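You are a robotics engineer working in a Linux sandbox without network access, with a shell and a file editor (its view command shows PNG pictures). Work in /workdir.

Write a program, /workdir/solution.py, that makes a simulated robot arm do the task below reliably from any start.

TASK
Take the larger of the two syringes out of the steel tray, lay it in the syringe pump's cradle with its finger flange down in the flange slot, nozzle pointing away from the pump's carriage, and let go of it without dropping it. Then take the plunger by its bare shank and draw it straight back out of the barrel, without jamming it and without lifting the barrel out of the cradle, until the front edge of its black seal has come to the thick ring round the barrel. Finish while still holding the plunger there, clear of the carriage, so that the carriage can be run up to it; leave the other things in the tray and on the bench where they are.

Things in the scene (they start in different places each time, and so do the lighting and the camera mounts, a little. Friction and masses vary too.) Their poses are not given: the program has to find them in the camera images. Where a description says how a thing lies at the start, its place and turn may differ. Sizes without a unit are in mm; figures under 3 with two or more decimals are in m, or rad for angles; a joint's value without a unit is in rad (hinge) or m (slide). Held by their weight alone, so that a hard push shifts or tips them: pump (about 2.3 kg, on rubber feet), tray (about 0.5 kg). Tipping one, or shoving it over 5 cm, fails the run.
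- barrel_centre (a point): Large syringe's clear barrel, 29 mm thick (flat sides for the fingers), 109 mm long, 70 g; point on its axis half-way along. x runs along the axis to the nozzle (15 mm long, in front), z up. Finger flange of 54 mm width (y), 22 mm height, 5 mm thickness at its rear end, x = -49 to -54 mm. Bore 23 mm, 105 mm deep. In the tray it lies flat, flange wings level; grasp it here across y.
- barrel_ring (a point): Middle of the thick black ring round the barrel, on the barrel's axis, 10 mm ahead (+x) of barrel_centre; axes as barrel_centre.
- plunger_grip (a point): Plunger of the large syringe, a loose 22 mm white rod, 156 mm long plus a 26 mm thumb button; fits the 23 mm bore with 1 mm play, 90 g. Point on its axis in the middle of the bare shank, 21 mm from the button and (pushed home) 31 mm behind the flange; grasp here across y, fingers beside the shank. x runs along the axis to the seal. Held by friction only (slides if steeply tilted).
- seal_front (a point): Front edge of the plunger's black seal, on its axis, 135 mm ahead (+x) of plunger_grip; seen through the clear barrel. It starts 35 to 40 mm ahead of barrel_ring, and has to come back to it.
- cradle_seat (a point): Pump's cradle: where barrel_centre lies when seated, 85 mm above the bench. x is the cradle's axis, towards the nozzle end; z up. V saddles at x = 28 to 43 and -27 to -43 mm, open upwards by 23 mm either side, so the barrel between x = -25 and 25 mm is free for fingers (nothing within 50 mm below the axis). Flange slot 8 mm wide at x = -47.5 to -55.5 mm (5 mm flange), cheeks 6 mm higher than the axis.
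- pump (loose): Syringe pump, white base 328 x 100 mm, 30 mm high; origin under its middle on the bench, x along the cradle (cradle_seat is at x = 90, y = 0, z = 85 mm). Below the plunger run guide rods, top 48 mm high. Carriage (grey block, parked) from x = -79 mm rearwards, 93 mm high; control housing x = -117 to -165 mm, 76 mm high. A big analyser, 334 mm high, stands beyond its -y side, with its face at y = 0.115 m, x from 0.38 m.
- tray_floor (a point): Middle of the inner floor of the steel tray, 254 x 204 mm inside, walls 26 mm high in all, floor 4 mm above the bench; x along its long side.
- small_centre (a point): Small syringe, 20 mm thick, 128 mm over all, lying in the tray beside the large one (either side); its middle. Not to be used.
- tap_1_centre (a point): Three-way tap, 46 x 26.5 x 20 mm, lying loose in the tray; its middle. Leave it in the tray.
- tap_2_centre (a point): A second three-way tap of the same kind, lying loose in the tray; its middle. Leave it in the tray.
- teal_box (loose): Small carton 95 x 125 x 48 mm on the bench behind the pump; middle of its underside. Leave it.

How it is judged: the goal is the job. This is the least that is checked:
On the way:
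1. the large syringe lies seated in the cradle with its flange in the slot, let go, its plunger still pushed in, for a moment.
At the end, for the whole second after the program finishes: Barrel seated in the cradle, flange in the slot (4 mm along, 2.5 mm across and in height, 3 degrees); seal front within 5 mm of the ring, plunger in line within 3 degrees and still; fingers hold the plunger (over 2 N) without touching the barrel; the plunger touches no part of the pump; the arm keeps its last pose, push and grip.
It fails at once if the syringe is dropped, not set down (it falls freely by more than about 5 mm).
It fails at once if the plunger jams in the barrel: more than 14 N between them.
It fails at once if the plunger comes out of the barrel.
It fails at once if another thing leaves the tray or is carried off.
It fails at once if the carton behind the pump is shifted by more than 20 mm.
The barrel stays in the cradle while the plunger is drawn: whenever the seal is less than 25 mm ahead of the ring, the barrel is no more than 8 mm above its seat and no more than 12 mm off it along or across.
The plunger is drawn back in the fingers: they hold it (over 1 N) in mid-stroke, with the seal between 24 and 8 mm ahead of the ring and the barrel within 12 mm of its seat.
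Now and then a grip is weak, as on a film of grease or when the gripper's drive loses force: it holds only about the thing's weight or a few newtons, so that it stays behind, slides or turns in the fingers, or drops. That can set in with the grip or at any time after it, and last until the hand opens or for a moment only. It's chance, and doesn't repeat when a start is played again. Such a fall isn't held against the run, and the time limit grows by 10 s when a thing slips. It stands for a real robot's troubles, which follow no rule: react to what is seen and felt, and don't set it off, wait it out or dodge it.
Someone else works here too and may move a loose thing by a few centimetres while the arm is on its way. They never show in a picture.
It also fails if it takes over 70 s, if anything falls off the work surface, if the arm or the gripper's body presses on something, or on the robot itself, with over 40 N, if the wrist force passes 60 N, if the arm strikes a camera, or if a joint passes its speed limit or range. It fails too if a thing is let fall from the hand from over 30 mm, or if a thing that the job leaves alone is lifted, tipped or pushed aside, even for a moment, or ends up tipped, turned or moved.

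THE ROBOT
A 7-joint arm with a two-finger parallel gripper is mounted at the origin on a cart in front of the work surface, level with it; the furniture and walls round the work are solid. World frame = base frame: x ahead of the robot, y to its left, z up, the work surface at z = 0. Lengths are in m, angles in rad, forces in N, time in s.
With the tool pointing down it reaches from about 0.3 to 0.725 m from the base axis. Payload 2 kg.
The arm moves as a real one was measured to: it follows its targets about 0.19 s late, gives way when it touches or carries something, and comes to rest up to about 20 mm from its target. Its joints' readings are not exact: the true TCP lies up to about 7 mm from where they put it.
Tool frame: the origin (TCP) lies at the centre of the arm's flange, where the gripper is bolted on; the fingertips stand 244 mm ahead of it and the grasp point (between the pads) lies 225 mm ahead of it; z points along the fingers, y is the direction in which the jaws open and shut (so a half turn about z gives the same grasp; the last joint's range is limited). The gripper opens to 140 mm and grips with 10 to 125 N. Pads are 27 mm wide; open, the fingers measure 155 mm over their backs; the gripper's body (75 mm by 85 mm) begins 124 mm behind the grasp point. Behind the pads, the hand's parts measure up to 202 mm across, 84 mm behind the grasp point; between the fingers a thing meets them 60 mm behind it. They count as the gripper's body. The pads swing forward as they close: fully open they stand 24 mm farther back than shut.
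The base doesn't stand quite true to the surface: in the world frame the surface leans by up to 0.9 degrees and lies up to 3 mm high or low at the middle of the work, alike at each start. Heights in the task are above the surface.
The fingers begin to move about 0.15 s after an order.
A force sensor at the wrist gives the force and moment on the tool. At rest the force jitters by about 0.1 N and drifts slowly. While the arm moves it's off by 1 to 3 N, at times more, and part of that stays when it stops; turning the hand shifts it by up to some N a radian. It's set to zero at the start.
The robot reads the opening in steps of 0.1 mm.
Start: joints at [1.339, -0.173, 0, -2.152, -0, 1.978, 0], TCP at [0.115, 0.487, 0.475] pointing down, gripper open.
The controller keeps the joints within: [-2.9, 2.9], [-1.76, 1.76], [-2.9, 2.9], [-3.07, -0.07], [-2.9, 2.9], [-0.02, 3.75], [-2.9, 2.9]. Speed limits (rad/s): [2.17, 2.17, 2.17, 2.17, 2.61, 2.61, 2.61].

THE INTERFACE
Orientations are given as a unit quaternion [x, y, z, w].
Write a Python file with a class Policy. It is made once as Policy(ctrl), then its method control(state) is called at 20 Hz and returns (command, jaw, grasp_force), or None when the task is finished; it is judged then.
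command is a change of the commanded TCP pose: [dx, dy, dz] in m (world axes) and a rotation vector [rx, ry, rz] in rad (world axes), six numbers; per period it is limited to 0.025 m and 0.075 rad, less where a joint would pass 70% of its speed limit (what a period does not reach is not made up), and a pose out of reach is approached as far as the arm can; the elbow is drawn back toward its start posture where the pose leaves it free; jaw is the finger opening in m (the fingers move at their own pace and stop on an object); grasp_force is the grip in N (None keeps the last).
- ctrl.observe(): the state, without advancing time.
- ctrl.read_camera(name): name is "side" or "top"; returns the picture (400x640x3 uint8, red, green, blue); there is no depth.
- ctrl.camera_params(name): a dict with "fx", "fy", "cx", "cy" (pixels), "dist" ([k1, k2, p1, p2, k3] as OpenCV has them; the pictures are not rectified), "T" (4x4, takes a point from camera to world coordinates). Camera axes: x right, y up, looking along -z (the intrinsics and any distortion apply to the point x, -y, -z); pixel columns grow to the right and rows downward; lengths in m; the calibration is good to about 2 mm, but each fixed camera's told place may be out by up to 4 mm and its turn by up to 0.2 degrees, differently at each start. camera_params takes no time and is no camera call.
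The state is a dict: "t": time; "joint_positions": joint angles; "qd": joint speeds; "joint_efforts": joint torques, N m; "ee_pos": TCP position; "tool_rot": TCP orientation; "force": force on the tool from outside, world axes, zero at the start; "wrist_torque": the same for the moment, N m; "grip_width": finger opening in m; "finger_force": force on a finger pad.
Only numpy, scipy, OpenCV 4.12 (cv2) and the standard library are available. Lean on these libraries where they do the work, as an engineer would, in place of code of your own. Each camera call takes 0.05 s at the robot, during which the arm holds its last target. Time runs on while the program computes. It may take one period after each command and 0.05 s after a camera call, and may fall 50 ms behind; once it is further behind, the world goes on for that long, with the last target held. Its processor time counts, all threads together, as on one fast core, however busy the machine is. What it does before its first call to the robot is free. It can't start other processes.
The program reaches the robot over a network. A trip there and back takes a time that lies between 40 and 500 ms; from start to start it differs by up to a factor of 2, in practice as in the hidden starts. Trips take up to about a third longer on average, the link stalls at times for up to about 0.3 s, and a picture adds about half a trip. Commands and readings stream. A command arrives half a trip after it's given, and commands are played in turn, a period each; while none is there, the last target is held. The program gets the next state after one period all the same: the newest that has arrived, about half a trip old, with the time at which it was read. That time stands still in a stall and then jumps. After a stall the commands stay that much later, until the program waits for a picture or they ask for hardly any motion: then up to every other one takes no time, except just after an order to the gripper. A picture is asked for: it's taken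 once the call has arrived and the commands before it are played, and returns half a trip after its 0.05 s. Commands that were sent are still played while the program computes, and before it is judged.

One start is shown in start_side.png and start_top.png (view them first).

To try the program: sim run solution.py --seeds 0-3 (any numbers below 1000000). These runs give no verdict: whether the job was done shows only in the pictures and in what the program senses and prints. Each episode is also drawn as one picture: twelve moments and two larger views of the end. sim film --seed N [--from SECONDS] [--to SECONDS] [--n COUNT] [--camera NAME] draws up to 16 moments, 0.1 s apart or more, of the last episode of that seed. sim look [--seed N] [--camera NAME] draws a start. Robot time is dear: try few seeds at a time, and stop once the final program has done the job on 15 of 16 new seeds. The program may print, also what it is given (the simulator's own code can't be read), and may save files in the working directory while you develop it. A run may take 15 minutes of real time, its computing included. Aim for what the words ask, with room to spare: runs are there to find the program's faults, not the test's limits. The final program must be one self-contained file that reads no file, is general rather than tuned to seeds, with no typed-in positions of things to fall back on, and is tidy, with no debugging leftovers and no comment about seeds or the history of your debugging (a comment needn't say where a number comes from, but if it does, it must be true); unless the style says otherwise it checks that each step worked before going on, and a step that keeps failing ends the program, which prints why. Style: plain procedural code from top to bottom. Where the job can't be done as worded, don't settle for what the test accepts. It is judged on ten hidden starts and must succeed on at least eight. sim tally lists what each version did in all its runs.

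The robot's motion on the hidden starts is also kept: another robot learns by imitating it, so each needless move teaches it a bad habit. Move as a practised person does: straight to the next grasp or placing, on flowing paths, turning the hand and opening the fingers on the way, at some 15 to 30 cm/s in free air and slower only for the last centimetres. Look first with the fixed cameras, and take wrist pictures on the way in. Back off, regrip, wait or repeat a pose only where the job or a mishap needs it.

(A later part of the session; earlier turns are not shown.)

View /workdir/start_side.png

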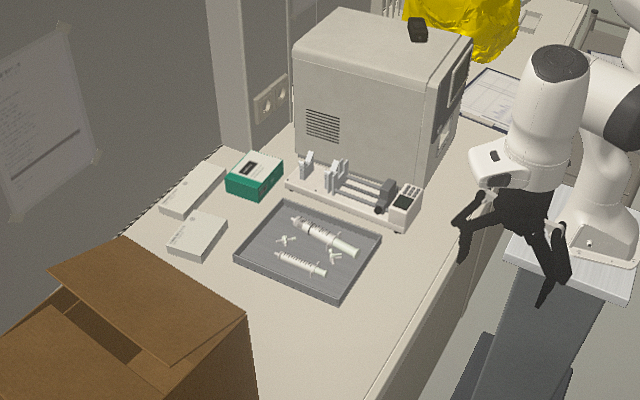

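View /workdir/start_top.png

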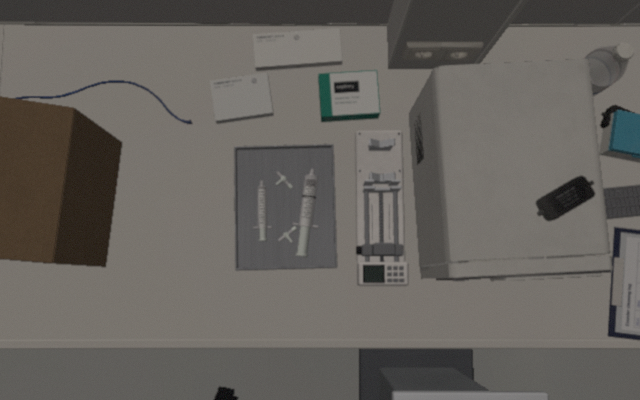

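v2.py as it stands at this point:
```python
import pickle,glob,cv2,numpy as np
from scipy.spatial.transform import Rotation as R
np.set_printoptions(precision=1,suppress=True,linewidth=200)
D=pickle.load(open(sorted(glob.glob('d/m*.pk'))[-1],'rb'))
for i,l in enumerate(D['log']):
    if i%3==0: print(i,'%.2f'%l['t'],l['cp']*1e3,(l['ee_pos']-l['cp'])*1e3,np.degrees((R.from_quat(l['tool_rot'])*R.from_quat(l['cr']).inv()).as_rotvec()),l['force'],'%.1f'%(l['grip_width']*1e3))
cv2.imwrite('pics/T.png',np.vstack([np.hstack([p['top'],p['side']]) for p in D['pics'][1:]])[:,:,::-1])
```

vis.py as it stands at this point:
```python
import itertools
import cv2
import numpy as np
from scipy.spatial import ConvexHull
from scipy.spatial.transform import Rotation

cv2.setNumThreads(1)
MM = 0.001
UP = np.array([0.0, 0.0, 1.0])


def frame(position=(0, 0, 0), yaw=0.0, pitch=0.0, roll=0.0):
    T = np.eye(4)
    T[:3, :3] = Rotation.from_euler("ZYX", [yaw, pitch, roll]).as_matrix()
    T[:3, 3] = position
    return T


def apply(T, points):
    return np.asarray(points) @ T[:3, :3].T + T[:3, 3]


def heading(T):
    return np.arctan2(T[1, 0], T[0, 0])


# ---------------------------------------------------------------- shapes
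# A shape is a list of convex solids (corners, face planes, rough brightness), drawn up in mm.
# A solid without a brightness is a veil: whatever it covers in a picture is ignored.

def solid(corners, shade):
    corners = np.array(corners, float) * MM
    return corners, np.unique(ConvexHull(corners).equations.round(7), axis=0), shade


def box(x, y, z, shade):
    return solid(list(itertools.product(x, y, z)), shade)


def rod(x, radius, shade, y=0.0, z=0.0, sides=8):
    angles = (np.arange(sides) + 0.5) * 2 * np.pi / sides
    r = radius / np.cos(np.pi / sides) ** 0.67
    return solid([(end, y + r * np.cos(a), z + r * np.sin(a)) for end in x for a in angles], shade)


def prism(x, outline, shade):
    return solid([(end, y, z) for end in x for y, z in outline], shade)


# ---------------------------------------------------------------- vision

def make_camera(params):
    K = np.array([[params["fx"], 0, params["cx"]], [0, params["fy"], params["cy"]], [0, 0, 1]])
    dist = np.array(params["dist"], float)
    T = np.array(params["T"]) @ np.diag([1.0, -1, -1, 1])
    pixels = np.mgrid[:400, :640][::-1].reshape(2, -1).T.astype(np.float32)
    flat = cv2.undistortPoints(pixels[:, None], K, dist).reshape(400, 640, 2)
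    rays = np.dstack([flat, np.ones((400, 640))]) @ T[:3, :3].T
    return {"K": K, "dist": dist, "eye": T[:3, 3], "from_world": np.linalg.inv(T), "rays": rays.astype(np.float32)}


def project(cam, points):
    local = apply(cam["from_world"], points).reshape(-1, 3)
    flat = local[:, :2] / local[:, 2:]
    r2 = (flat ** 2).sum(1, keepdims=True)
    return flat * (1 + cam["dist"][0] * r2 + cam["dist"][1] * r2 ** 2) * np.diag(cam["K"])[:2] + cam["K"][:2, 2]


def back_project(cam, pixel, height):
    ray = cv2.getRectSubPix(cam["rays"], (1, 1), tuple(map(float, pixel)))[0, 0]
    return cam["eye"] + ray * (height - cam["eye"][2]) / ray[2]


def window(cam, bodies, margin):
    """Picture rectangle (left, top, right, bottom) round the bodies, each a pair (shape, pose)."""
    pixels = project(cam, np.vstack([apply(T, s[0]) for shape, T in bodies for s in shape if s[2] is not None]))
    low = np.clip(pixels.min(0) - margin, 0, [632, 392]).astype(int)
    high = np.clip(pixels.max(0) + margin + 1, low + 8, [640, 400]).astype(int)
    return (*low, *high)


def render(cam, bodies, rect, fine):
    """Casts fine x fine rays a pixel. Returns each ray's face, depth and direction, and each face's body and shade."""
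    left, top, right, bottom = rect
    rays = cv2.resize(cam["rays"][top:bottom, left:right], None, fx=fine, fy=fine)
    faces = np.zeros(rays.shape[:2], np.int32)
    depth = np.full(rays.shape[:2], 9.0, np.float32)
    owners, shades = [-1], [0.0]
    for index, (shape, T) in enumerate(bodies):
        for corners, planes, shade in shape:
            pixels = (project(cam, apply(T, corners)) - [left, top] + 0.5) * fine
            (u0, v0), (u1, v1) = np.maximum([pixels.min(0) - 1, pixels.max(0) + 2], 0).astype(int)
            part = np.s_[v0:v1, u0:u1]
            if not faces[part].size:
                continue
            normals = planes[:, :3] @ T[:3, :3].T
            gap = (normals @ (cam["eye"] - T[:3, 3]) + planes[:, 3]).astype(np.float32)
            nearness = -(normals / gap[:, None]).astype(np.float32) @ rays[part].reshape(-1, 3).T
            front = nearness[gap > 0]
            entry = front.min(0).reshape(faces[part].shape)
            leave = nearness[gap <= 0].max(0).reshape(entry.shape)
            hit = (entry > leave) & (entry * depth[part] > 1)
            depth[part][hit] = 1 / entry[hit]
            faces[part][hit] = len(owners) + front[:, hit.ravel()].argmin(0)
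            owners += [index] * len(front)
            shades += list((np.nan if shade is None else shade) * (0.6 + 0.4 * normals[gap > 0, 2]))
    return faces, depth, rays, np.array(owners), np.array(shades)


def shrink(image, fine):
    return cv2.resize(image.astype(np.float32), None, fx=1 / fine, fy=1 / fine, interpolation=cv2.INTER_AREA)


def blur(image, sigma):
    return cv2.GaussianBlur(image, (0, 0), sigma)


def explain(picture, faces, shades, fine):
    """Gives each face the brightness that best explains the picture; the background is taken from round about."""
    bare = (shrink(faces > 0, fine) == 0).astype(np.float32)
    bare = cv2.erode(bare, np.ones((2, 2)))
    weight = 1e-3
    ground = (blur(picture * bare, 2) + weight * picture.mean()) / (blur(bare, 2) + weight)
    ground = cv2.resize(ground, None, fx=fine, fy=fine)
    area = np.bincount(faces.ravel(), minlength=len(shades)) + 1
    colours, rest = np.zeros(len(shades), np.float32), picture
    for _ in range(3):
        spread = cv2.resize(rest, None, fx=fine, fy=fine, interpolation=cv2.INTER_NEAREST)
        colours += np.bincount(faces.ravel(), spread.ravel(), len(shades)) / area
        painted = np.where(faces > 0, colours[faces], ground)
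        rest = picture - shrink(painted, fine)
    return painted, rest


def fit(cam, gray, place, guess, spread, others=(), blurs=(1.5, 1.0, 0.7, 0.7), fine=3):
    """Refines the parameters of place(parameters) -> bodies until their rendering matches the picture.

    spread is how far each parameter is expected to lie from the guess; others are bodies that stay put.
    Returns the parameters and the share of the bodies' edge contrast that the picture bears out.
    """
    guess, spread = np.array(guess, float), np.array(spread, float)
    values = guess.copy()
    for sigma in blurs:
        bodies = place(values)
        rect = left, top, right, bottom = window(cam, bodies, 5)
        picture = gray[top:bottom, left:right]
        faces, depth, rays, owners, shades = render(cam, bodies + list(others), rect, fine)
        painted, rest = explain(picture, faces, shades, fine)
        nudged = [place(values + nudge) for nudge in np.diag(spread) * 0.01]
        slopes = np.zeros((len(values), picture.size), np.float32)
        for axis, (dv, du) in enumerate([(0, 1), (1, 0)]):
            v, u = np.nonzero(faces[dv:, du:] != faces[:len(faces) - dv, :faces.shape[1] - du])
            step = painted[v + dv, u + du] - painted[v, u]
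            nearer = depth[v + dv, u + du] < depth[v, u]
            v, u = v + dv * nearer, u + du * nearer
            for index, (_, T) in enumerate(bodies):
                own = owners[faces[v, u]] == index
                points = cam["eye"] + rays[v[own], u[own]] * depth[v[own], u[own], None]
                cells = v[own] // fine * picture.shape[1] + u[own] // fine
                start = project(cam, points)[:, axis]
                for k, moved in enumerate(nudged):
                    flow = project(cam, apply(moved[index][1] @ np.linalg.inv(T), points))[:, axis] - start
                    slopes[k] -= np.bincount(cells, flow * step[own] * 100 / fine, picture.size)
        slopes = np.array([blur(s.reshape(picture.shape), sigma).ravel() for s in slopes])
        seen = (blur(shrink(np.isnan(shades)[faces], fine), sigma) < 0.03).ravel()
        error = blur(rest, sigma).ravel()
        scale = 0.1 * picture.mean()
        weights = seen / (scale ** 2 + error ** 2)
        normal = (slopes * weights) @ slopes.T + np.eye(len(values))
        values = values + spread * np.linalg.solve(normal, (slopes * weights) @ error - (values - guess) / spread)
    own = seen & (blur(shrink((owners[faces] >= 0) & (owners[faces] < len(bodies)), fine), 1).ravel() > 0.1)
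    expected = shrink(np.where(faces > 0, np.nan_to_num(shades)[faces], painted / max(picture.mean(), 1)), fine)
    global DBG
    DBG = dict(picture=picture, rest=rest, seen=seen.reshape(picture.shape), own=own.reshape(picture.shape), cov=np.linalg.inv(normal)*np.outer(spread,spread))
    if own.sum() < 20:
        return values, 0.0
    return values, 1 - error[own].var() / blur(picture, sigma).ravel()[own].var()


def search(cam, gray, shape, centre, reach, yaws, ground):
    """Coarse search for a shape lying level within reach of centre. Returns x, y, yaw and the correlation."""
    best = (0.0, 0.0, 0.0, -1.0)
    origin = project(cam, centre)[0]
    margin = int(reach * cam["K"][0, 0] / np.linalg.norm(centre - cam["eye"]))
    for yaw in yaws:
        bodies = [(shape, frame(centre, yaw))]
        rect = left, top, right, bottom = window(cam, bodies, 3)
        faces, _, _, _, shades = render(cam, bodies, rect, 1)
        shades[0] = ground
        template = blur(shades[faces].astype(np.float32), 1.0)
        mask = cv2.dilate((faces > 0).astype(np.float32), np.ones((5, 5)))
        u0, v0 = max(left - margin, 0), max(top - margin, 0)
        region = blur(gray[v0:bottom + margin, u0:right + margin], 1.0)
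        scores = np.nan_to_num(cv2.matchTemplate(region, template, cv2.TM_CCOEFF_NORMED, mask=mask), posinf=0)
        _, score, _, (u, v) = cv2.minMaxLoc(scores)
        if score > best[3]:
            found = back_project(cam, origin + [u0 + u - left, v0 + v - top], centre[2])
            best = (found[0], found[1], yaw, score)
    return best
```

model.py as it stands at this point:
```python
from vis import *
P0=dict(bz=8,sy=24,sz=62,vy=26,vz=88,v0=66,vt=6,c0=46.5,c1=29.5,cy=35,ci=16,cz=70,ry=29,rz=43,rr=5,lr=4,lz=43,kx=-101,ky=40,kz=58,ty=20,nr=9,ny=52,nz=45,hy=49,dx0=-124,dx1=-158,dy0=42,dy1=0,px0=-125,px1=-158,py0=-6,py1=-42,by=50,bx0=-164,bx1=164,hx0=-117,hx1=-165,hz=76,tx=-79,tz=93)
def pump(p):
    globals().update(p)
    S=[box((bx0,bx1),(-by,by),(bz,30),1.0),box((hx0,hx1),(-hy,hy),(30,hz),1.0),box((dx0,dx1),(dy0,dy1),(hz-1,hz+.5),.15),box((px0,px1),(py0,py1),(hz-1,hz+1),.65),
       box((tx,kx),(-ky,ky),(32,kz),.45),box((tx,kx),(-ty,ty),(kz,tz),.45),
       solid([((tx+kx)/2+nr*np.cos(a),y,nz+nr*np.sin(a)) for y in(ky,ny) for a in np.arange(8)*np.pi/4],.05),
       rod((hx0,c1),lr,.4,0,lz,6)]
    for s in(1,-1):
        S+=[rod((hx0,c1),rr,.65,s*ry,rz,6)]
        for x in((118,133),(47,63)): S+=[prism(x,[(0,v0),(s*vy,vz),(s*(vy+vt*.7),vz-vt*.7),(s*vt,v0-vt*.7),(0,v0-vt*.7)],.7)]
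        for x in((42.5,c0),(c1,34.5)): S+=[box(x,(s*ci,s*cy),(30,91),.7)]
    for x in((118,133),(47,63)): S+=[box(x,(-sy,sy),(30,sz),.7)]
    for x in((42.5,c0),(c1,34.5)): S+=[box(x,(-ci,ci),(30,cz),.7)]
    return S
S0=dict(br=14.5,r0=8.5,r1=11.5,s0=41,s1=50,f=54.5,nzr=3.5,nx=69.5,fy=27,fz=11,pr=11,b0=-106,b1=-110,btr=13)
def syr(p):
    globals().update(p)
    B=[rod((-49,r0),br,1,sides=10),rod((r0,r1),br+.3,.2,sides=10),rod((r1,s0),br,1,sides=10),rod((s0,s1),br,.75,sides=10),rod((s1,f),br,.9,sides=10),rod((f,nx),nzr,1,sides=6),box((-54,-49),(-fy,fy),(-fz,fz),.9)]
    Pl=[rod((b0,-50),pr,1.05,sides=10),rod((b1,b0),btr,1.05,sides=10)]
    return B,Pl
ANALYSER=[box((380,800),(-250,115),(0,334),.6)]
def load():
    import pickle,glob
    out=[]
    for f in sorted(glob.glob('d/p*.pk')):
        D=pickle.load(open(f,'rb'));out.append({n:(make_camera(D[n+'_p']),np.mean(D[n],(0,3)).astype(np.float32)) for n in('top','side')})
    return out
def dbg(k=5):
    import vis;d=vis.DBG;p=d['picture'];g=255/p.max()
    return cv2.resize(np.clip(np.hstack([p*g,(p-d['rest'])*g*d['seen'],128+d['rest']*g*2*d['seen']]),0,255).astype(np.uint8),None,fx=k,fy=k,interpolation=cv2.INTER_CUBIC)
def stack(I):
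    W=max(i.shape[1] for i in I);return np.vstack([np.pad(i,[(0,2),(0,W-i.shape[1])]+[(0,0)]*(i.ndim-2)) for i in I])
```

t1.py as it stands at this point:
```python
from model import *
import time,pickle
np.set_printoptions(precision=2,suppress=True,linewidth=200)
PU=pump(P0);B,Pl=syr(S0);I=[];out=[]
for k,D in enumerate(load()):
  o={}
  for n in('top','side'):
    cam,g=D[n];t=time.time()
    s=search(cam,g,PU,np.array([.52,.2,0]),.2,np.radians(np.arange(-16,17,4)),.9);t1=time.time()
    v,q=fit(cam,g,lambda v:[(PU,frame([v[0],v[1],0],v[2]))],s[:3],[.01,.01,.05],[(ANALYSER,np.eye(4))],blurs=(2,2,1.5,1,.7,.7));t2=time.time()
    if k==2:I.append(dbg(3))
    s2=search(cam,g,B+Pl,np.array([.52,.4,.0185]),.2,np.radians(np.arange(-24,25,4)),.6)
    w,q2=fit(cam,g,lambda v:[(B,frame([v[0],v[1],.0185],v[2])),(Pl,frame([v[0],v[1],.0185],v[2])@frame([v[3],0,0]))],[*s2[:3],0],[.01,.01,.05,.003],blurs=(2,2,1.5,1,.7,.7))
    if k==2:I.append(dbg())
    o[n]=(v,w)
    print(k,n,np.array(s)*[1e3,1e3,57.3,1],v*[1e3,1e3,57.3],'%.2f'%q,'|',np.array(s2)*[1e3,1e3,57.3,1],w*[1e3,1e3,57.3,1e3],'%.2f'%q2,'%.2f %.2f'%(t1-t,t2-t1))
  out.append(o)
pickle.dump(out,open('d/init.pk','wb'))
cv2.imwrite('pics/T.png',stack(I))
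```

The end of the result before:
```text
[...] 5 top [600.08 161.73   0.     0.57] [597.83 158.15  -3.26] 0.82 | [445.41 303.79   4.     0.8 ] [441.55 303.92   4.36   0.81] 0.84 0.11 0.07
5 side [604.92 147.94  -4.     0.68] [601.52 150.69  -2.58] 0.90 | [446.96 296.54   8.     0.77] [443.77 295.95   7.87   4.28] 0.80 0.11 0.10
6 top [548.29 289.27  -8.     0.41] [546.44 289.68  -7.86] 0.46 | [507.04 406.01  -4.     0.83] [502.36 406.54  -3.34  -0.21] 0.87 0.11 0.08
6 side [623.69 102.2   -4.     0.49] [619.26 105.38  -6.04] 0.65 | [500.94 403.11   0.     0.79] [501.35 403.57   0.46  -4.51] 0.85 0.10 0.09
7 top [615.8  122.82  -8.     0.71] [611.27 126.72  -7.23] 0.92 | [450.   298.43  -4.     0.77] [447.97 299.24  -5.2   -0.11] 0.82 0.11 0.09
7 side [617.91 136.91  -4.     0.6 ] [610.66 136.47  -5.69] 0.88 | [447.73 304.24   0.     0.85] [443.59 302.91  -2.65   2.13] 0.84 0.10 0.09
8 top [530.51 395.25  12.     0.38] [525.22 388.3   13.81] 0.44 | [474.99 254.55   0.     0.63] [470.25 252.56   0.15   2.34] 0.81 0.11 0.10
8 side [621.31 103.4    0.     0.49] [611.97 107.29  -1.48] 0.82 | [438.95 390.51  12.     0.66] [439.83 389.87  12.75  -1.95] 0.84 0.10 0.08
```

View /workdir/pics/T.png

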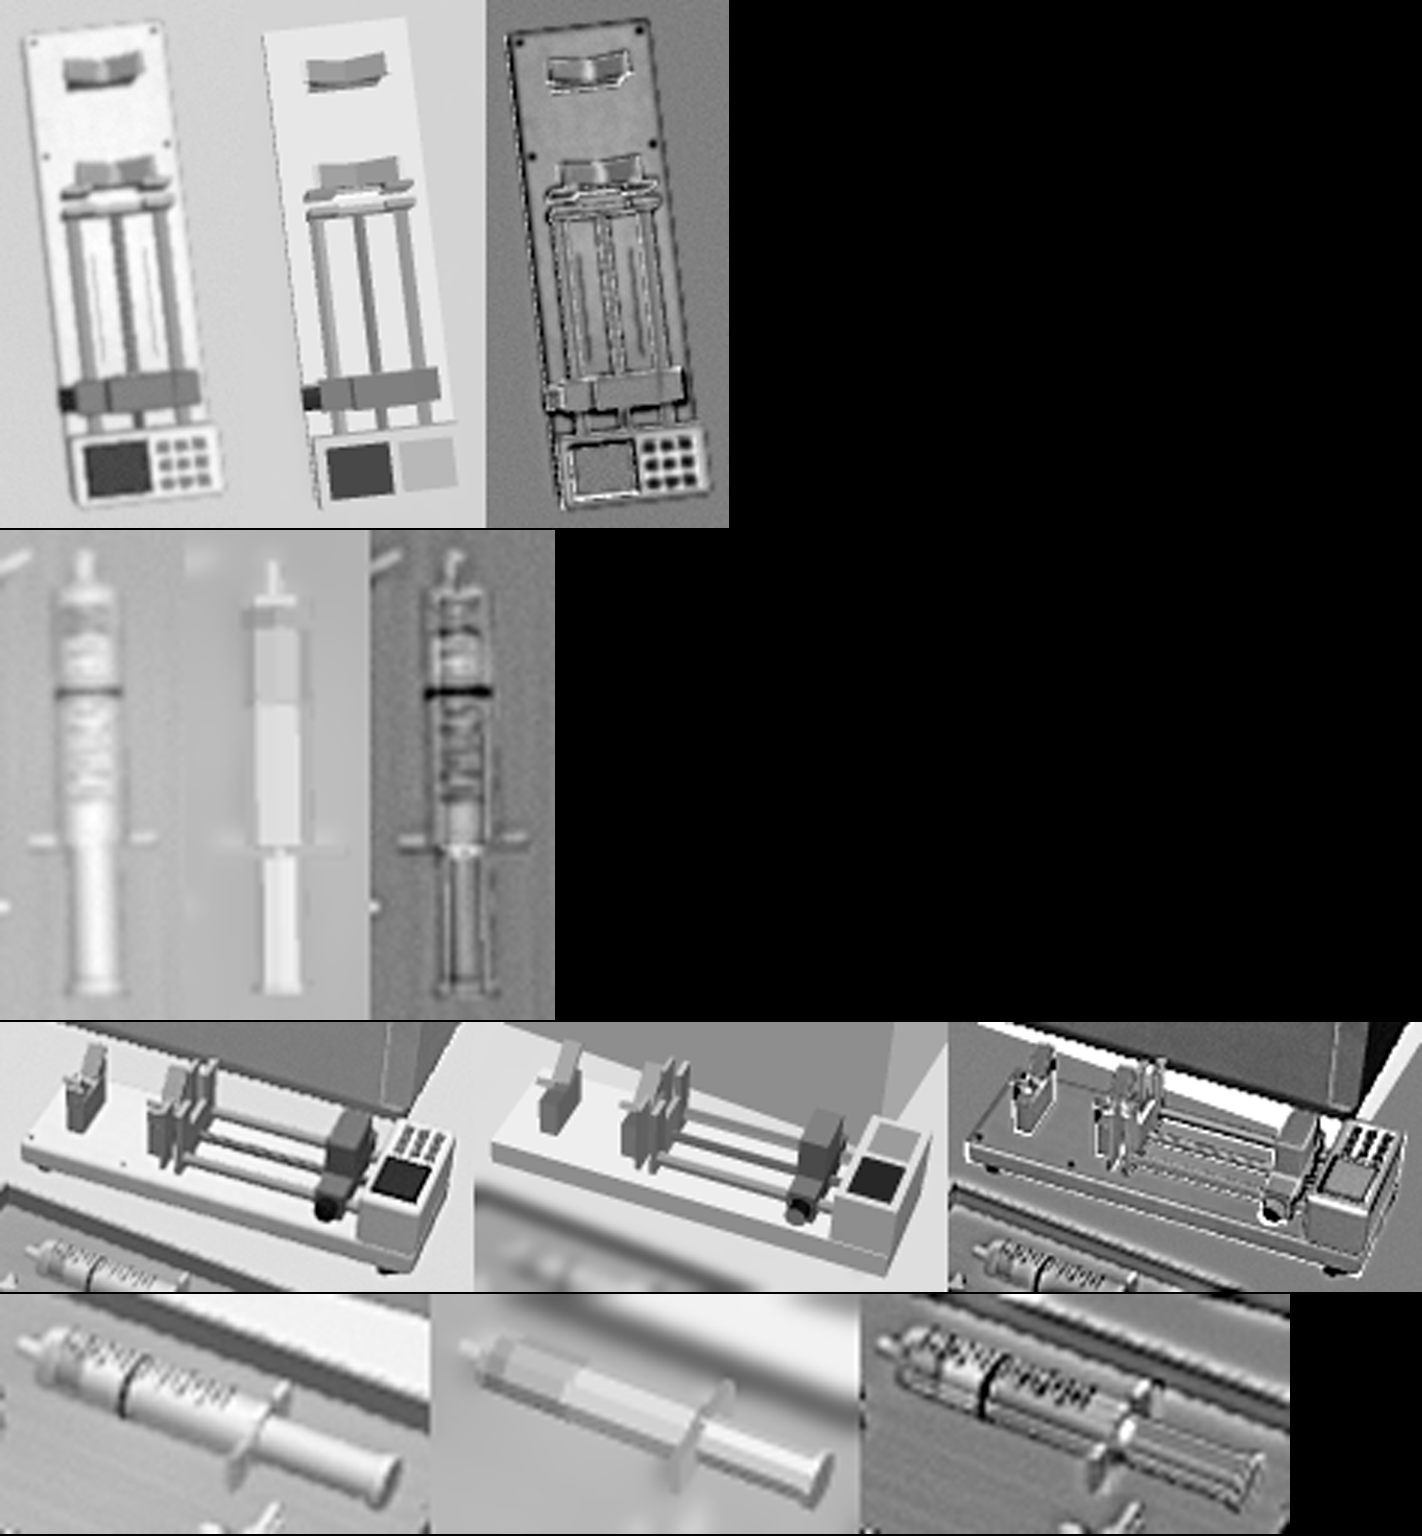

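```bash
cd /workdir; cp probe2.py probe4.py; cat >> probe4.py <<'E'
def run(s):
        s.p=s.st['ee_pos'].copy(); s.r=R.from_quat(s.st['tool_rot'])
        D=R.from_quat([1,0,0,0]); s.jaw=0.0
        yield from s.mv([.56,.16,.555],D,2.5); yield from s.hold(.8)
        f0=s.st['force'].copy()
        for i in range(60):
            f=s.st['force']-f0
            tip=s.st['ee_pos']+R.from_quat(s.st['tool_rot']).apply([0,0,.244])
            if i%4==0 or abs(f[1])>2: print(tip.round(4),f.round(1))
            if abs(f[1])>3: break
            yield np.array([0,-.0012,0,0,0,0])
        s.pic()
Policy.run=run
E
sim run probe4.py --seeds 21; mv $(ls d/m*.pk | tail -1) d/touch.pk
```

```bash
cd /workdir; time (for s in $(seq 100 179); do echo $s $(sim look --seed $s --camera top | sed 's/picture: //') ; done > looks2.txt); python3 -c "
import cv2,numpy as np
I=[]
for l in open('looks2.txt'):
    s,f=l.split();im=cv2.convertScaleAbs(cv2.imread(f)[70:330,330:450],alpha=1.6);cv2.putText(im,s,(2,12),0,.45,(0,0,255));I.append(im)
cv2.imwrite('pics/T.png',np.vstack([np.hstack(I[k:k+16]) for k in range(0,80,16)]))"
```

View /workdir/pics/T.png

```text
seed 21: ran (8.07 s)
  peaks (forces smoothed over 0.04 s; joint_speed as a share of its limit): {'wrist_N': 1.02, 'joint_speed': 0.26}
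  printed:
    [0.5602 0.1558 0.3067] [0. 0. 0.]
    [0.5602 0.156  0.3066] [ 0.1 -0.  -0.1]
    [0.5604 0.155  0.3065] [-0.2  0.4 -0.2]
    [0.5614 0.1507 0.3063] [-0.2  0.1 -0.1]
    [0.5623 0.1464 0.3062] [-0.2  0.2  0.2]
    [0.5632 0.1423 0.3061] [-0.   0.2 -0. ]
    [0.564  0.1383 0.306 ] [0.  0.1 0.3]
    [0.5649 0.1338 0.3059] [-0.4  0.6 -0.1]
    [0.5658 0.1293 0.3058] [ 0.3  0.2 -0.1]
    [0.5666 0.1251 0.3057] [0.1 0.4 0.1]
    [0.5674 0.1204 0.3057] [ 0.   0.1 -0.2]
    [0.5681 0.1156 0.3062] [-0.1  0.5  0.2]
    [0.5686 0.111  0.3068] [-0.1  0.5 -0. ]
    [0.569  0.1066 0.3071] [ 0.3 -0.1 -0.2]
    [0.569  0.1016 0.3071] [-0.3 -0.  -0.2]
seed 21 drawn, picture: /workdir/pics/film_13_21.png
1 run
```

```text

real	3m57.951s
user	0m2.570s
sys	0m0.652s
```

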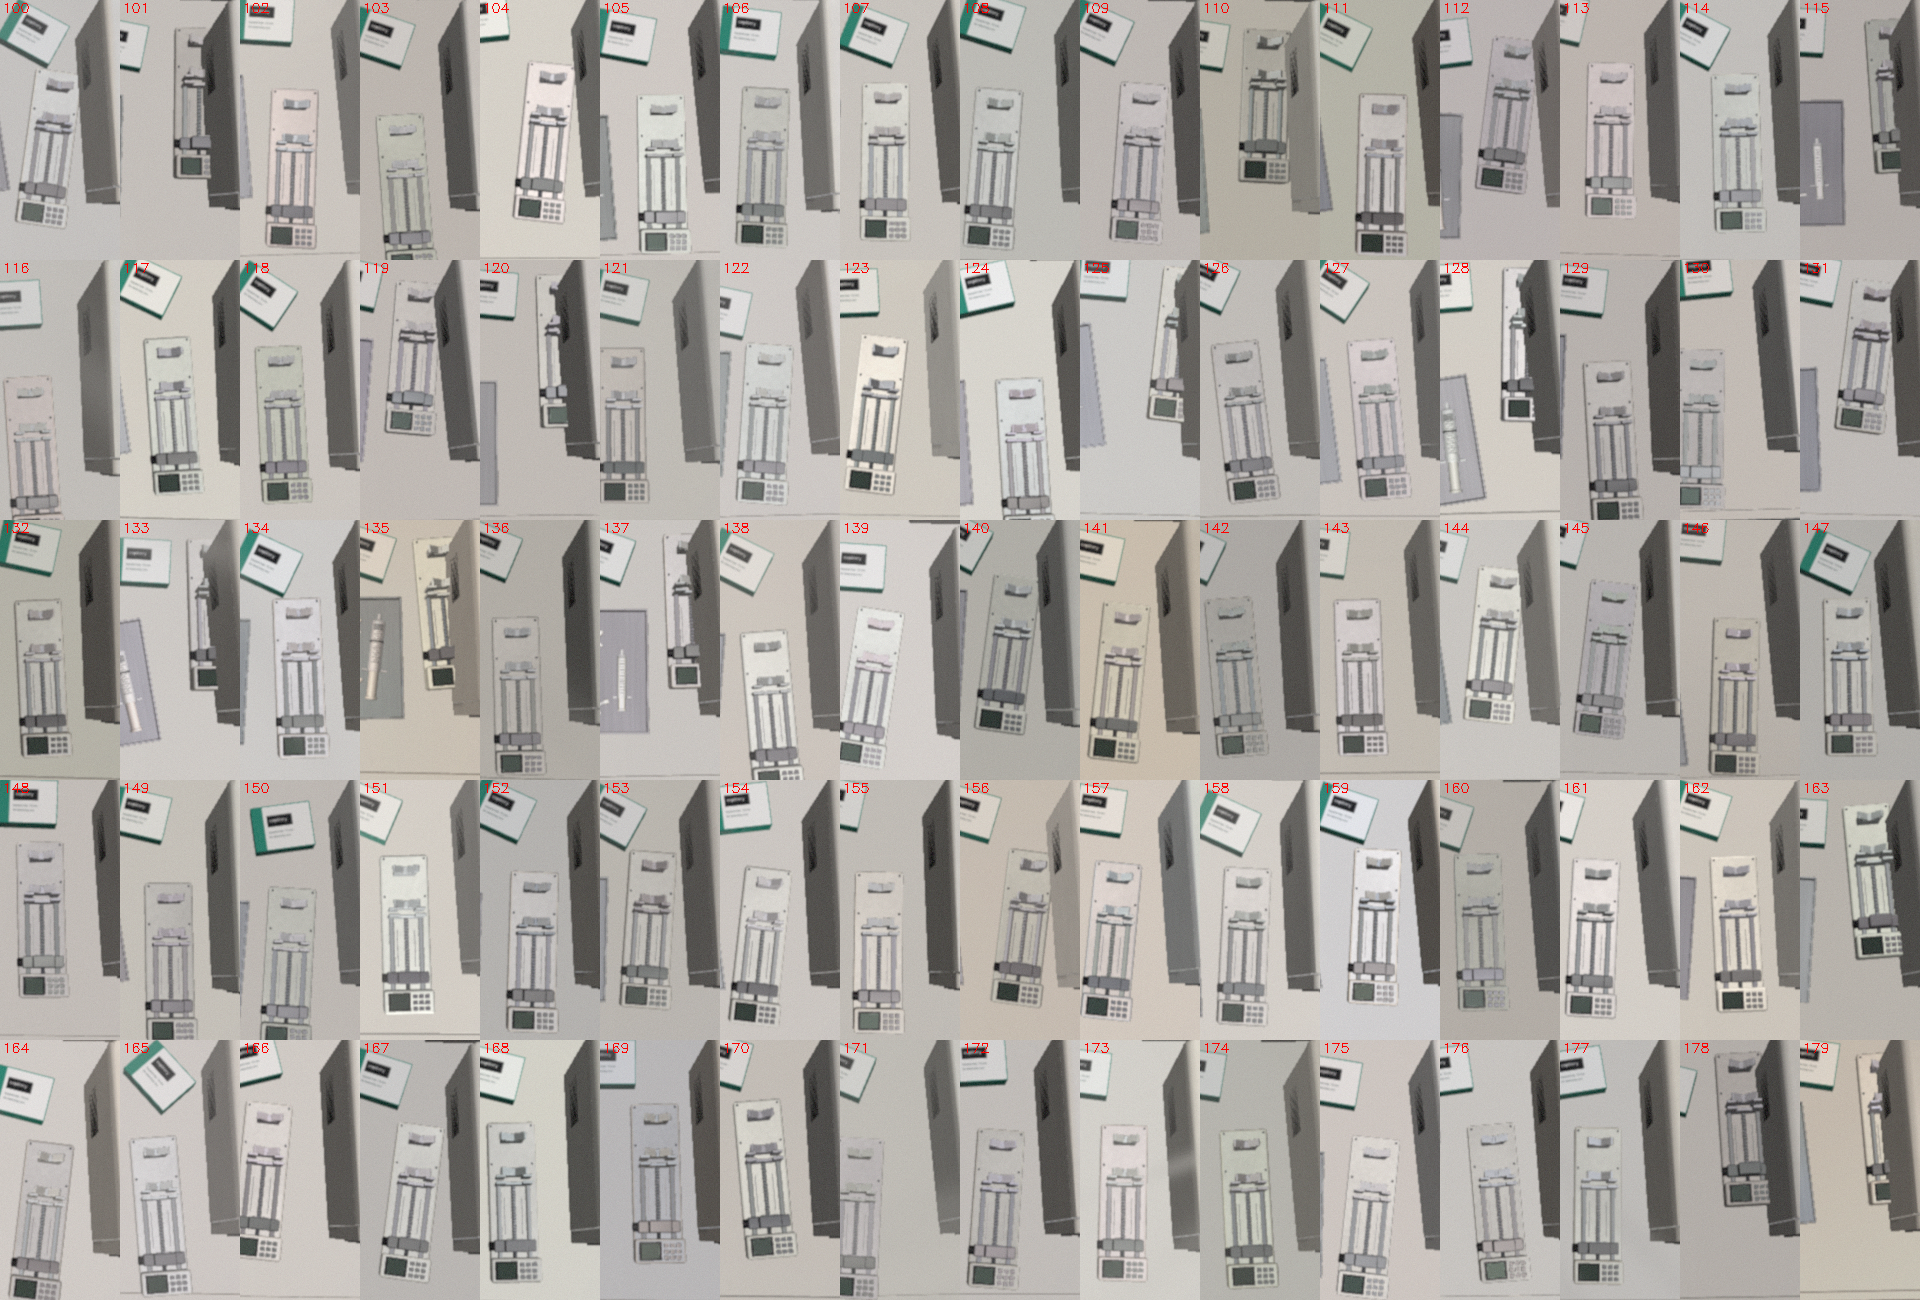

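```bash
cd /workdir; cat > t2.py <<'E'
from model import *
import pickle
np.set_printoptions(precision=3,suppress=True)
D=pickle.load(open('d/touch.pk','rb'));p=D['pics'][0];print(p['st']['ee_pos'],p['st']['force'],p['st']['joint_positions'],[l['force'].round(1) for l in D['log'][-3:]])
I=[]
for n,rect in(('side',np.s_[0:220,270:490]),('top',np.s_[50:300,330:550])):
    cam=make_camera(D['par'][n]);im=cv2.resize(p[n][:,:,::-1],None,fx=4,fy=4,interpolation=cv2.INTER_CUBIC)
    pts=np.array([[.38,.115,0],[.8,.115,0],[.8,.115,.334],[.38,.115,.334]])
    e=np.vstack([np.linspace(pts[i],pts[(i+1)%4],30) for i in range(4)])
    for u in project(cam,e): cv2.circle(im,tuple((u*4+1.5).astype(int)),1,(0,0,255),-1)
    s=p['st'];tip=s['ee_pos']+Rotation.from_quat(s['tool_rot']).apply([0,0,.244]);cv2.circle(im,tuple((project(cam,tip)[0]*4+1.5).astype(int)),4,(0,255,0),-1)
    I.append(im[rect[0].start*4:rect[0].start*4+1000,rect[1].start*4:rect[1].stop*4])
cv2.imwrite('pics/T.png',np.hstack(I))
E
python3 t2.py
```

View /workdir/pics/T.png

```text
[0.568 0.09  0.551] [-0.112 -0.697  0.195] [ 0.289  0.038 -0.135 -1.713  0.002  1.752  0.17 ] [array([-0. , -0.3,  0.3]), array([-0.2, -0.5,  0.3]), array([-0.3, -0.3,  0. ])]
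```

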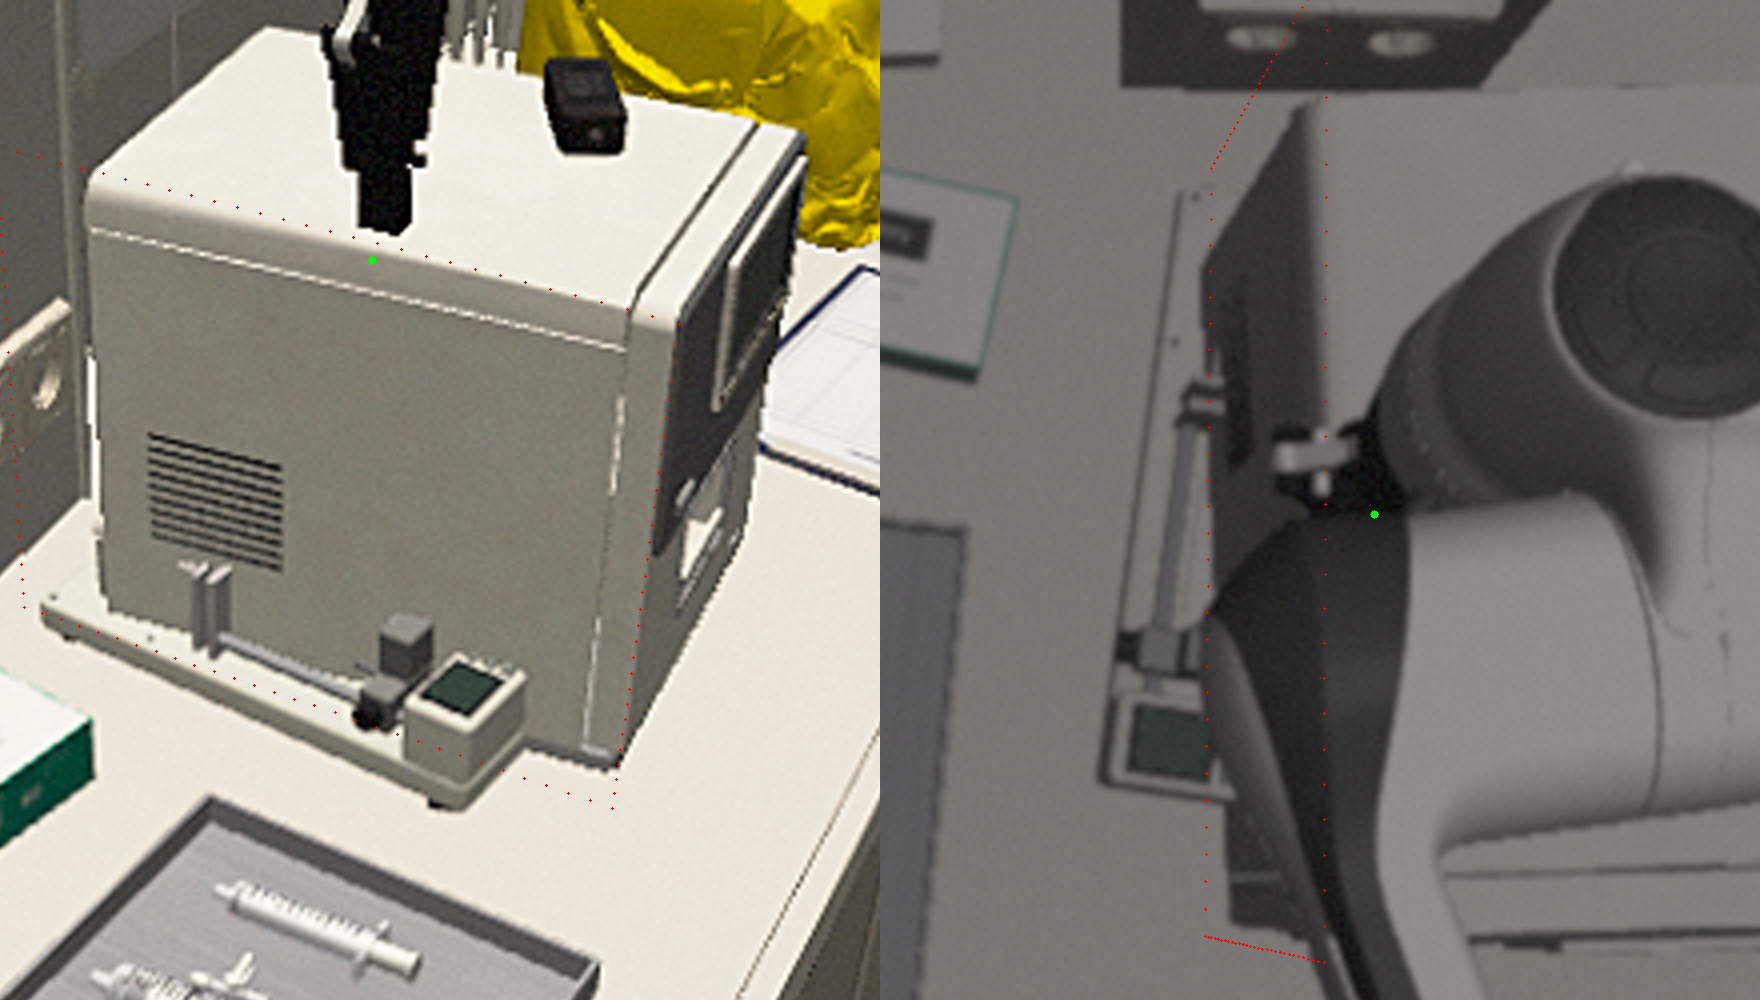

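```bash
cd /workdir; python3 - <<'E'
s=open('vis.py').read()
s=s.replace('owners, shades = [-1], [0.0]','owners, looks = [-1], [np.zeros(4)]')
s=s.replace('''            shades += list((np.nan if shade is None else shade) * (0.6 + 0.4 * normals[gap > 0, 2]))
    return faces, depth, rays, np.array(owners), np.array(shades)''','''            looks += [(np.nan if shade is None else shade) * np.r_[1, normal] for normal in normals[gap > 0]]
    return faces, depth, rays, np.array(owners), np.array(looks)''')
a=s.index('def explain');b=s.index('def fit')
s=s[:a]+'''def paint(picture, faces, owners, looks, fine):
    """Paints the rendered faces like the picture: a light is fitted to each body, and big faces may stray from it."""
    bare = cv2.erode((shrink(faces > 0, fine) == 0).astype(np.float32), np.ones((3, 3)))
    ground = (blur(picture * bare, 2) + 1e-3 * picture.mean()) / (blur(bare, 2) + 1e-3)
    ground = cv2.resize(ground, None, fx=fine, fy=fine)
    looks = np.nan_to_num(looks)
    area = np.bincount(faces.ravel(), minlength=len(looks)) + 1e-3
    colours, rest = np.zeros(len(looks), np.float32), picture
    for _ in range(3):
        spread = cv2.resize(rest, None, fx=fine, fy=fine, interpolation=cv2.INTER_NEAREST)
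        seen = colours + np.bincount(faces.ravel(), spread.ravel(), len(looks)) / area
        for body in range(owners.max() + 1):
            own = owners == body
            weighted = looks[own].T * area[own]
            lit = looks[own] @ np.linalg.solve(weighted @ looks[own] + np.eye(4), weighted @ seen[own])
            colours[own] = lit + (seen[own] - lit) * area[own] / (area[own] + A0 * fine ** 2)
        painted = np.where(faces > 0, colours[faces], ground)
        rest = picture - shrink(painted, fine)
    return painted, rest
A0=150

'''+s[b:]
s=s.replace('faces, depth, rays, owners, shades = render','faces, depth, rays, owners, looks = render').replace('explain(picture, faces, shades, fine)','paint(picture, faces, owners, looks, fine)').replace('np.isnan(shades)[faces]','np.isnan(looks[:, 0])[faces]')
s=s.replace('''    expected = shrink(np.where(faces > 0, np.nan_to_num(shades)[faces], painted / max(picture.mean(), 1)), fine)
''','')
s=s.replace('''faces, _, _, _, shades = render(cam, bodies, rect, 1)
''','''faces, _, _, _, looks = render(cam, bodies, rect, 1)
        shades = looks @ [0.6, 0, 0, 0.4]
''')
open('vis.py','w').write(s)
s=open('model.py').read()
s=s.replace("tz=93)","tz=93,a1=.15,a2=.65,a3=.45,a4=.05,a5=.4,a6=.65,a7=.7)")
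s=s.replace("hz+.5),.15","hz+.5),a1").replace("hz+1),.65","hz+1),a2").replace(",.45),",",a3),").replace("4],.05)","4],a4)").replace("lr,.4,","lr,a5,").replace("rr,.65","rr,a6").replace(",.7)]",",a7)]")
s=s.replace("btr=13)","btr=13,a1=.2,a2=.75,a3=.85,a4=.9,a5=1.05,a6=1,a7=.9,mk=.9,m0=-38,mw=8,f0=-49,f1=-54)")
a=s.index("    B=[rod");b=s.index("    return B,Pl")
s=s[:a]+'''    B=[rod((f0,r0),br,1,sides=12),rod((r0,r1),br+.3,a1,sides=12),rod((r1,s0),br,a6,sides=12),rod((s0,s1),br,a2,sides=12),rod((s1,f),br,a3,sides=12),rod((f,nx),nzr,a7,sides=6),box((f1,f0),(-fy,fy),(-fz,fz),a4)]
    Pl=[rod((b0,-50),pr,a5,sides=12),rod((b1,b0),btr,a5,sides=12)]
'''+s[b:]
open('model.py','w').write(s)
E
sed -i 's/,\[(ANALYSER,np.eye(4))\]//' t1.py; export OPENBLAS_NUM_THREADS=1; python3 t1.py
```

View /workdir/pics/T.png

```text
0 top [459.79 190.55   0.     0.86] [462.64 190.35   0.07] 0.78 | [478.53 474.42  -4.     0.59] [478.24 472.83  -4.45   0.21] 0.67 0.17 0.11
0 side [463.72 186.73   0.     0.85] [465.06 188.     0.23] 0.88 | [480.94 470.84  -4.     0.69] [482.48 471.42  -3.51  -3.18] 0.83 0.15 0.13
1 top [446.11 185.73  -8.     0.88] [448.25 186.2   -8.23] 0.81 | [484.12 481.01  -4.     0.6 ] [482.88 478.34  -7.     0.67] 0.40 0.16 0.13
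1 side [437.5 194.1  -8.    0.8] [443.25 193.5   -7.75] 0.82 | [475.52 483.19  -4.     0.73] [476.25 481.21  -4.65  -1.3 ] 0.73 0.14 0.13
2 top [482.31 224.25   4.     0.91] [483.43 224.46   5.23] 0.86 | [509.11 377.22   0.     0.76] [508.5  378.19   0.54  -2.68] 0.65 0.16 0.12
2 side [484.61 216.88   4.     0.86] [486.1  216.07   5.53] 0.88 | [510.62 367.05   0.     0.74] [511.2  370.01   1.7   -3.7 ] 0.81 0.11 0.08
3 top [473.62 238.34  -8.     0.9 ] [475.5  237.05  -7.17] 0.83 | [488.46 487.94 -12.     0.8 ] [487.99 488.46 -13.    -2.24] 0.73 0.11 0.08
3 side [473.25 245.    -8.     0.8 ] [476.77 245.    -6.71] 0.86 | [486.68 494.68 -12.     0.8 ] [486.09 493.24 -11.91  -0.74] 0.69 0.10 0.09
4 top [581.55 179.95  -4.     0.62] [578.84 177.91  -6.13] 0.51 | [498.75 350.02   8.     0.8 ] [499.66 349.92   7.36  -3.8 ] 0.72 0.12 0.08
4 side [579.43 179.69  -8.     0.7 ] [576.15 179.74  -7.59] 0.83 | [497.73 350.48   8.     0.76] [497.53 351.52   8.18  -0.65] 0.78 0.10 0.10
5 top [600.08 161.73   0.     0.57] [596.69 161.43  -1.34] 0.52 | [445.41 303.79   4.     0.8 ] [445.03 305.17   5.21  -2.08] 0.74 0.11 0.07
5 side [604.92 147.94  -4.     0.68] [601.31 150.53  -2.75] 0.86 | [446.96 296.54   8.     0.77] [448.74 295.1    6.88  -2.92] 0.82 0.10 0.08
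6 top [548.29 289.27  -8.     0.41] [545.67 288.81  -8.18] 0.12 | [507.04 406.01  -4.     0.83] [506.84 407.31  -2.67  -4.38] 0.77 0.11 0.08
6 side [623.69 102.2   -4.     0.49] [614.65 105.92  -6.21] 0.47 | [499.5  405.7    0.     0.79] [500.66 404.31  -1.01  -4.32] 0.82 0.10 0.08
7 top [615.8  122.82  -8.     0.71] [610.11 123.59  -8.53] 0.60 | [450.   298.43  -4.     0.77] [449.52 298.22  -5.8   -1.42] 0.74 0.11 0.09
7 side [617.91 136.91  -4.     0.6 ] [610.25 136.77  -5.69] 0.74 | [447.73 304.24   0.     0.85] [446.19 301.14  -3.6   -0.83] 0.81 0.10 0.08
8 top [530.51 395.25  12.     0.38] [531.65 392.75  12.75] -0.53 | [474.99 254.55   0.     0.63] [473.98 257.93   1.59  -0.42] 0.59 0.11 0.09
8 side [621.31 103.4    0.     0.49] [612.01 107.35  -1.3 ] 0.61 | [438.95 390.51  12.     0.66] [438.41 393.4   14.15  -1.38] 0.66 0.10 0.08
```

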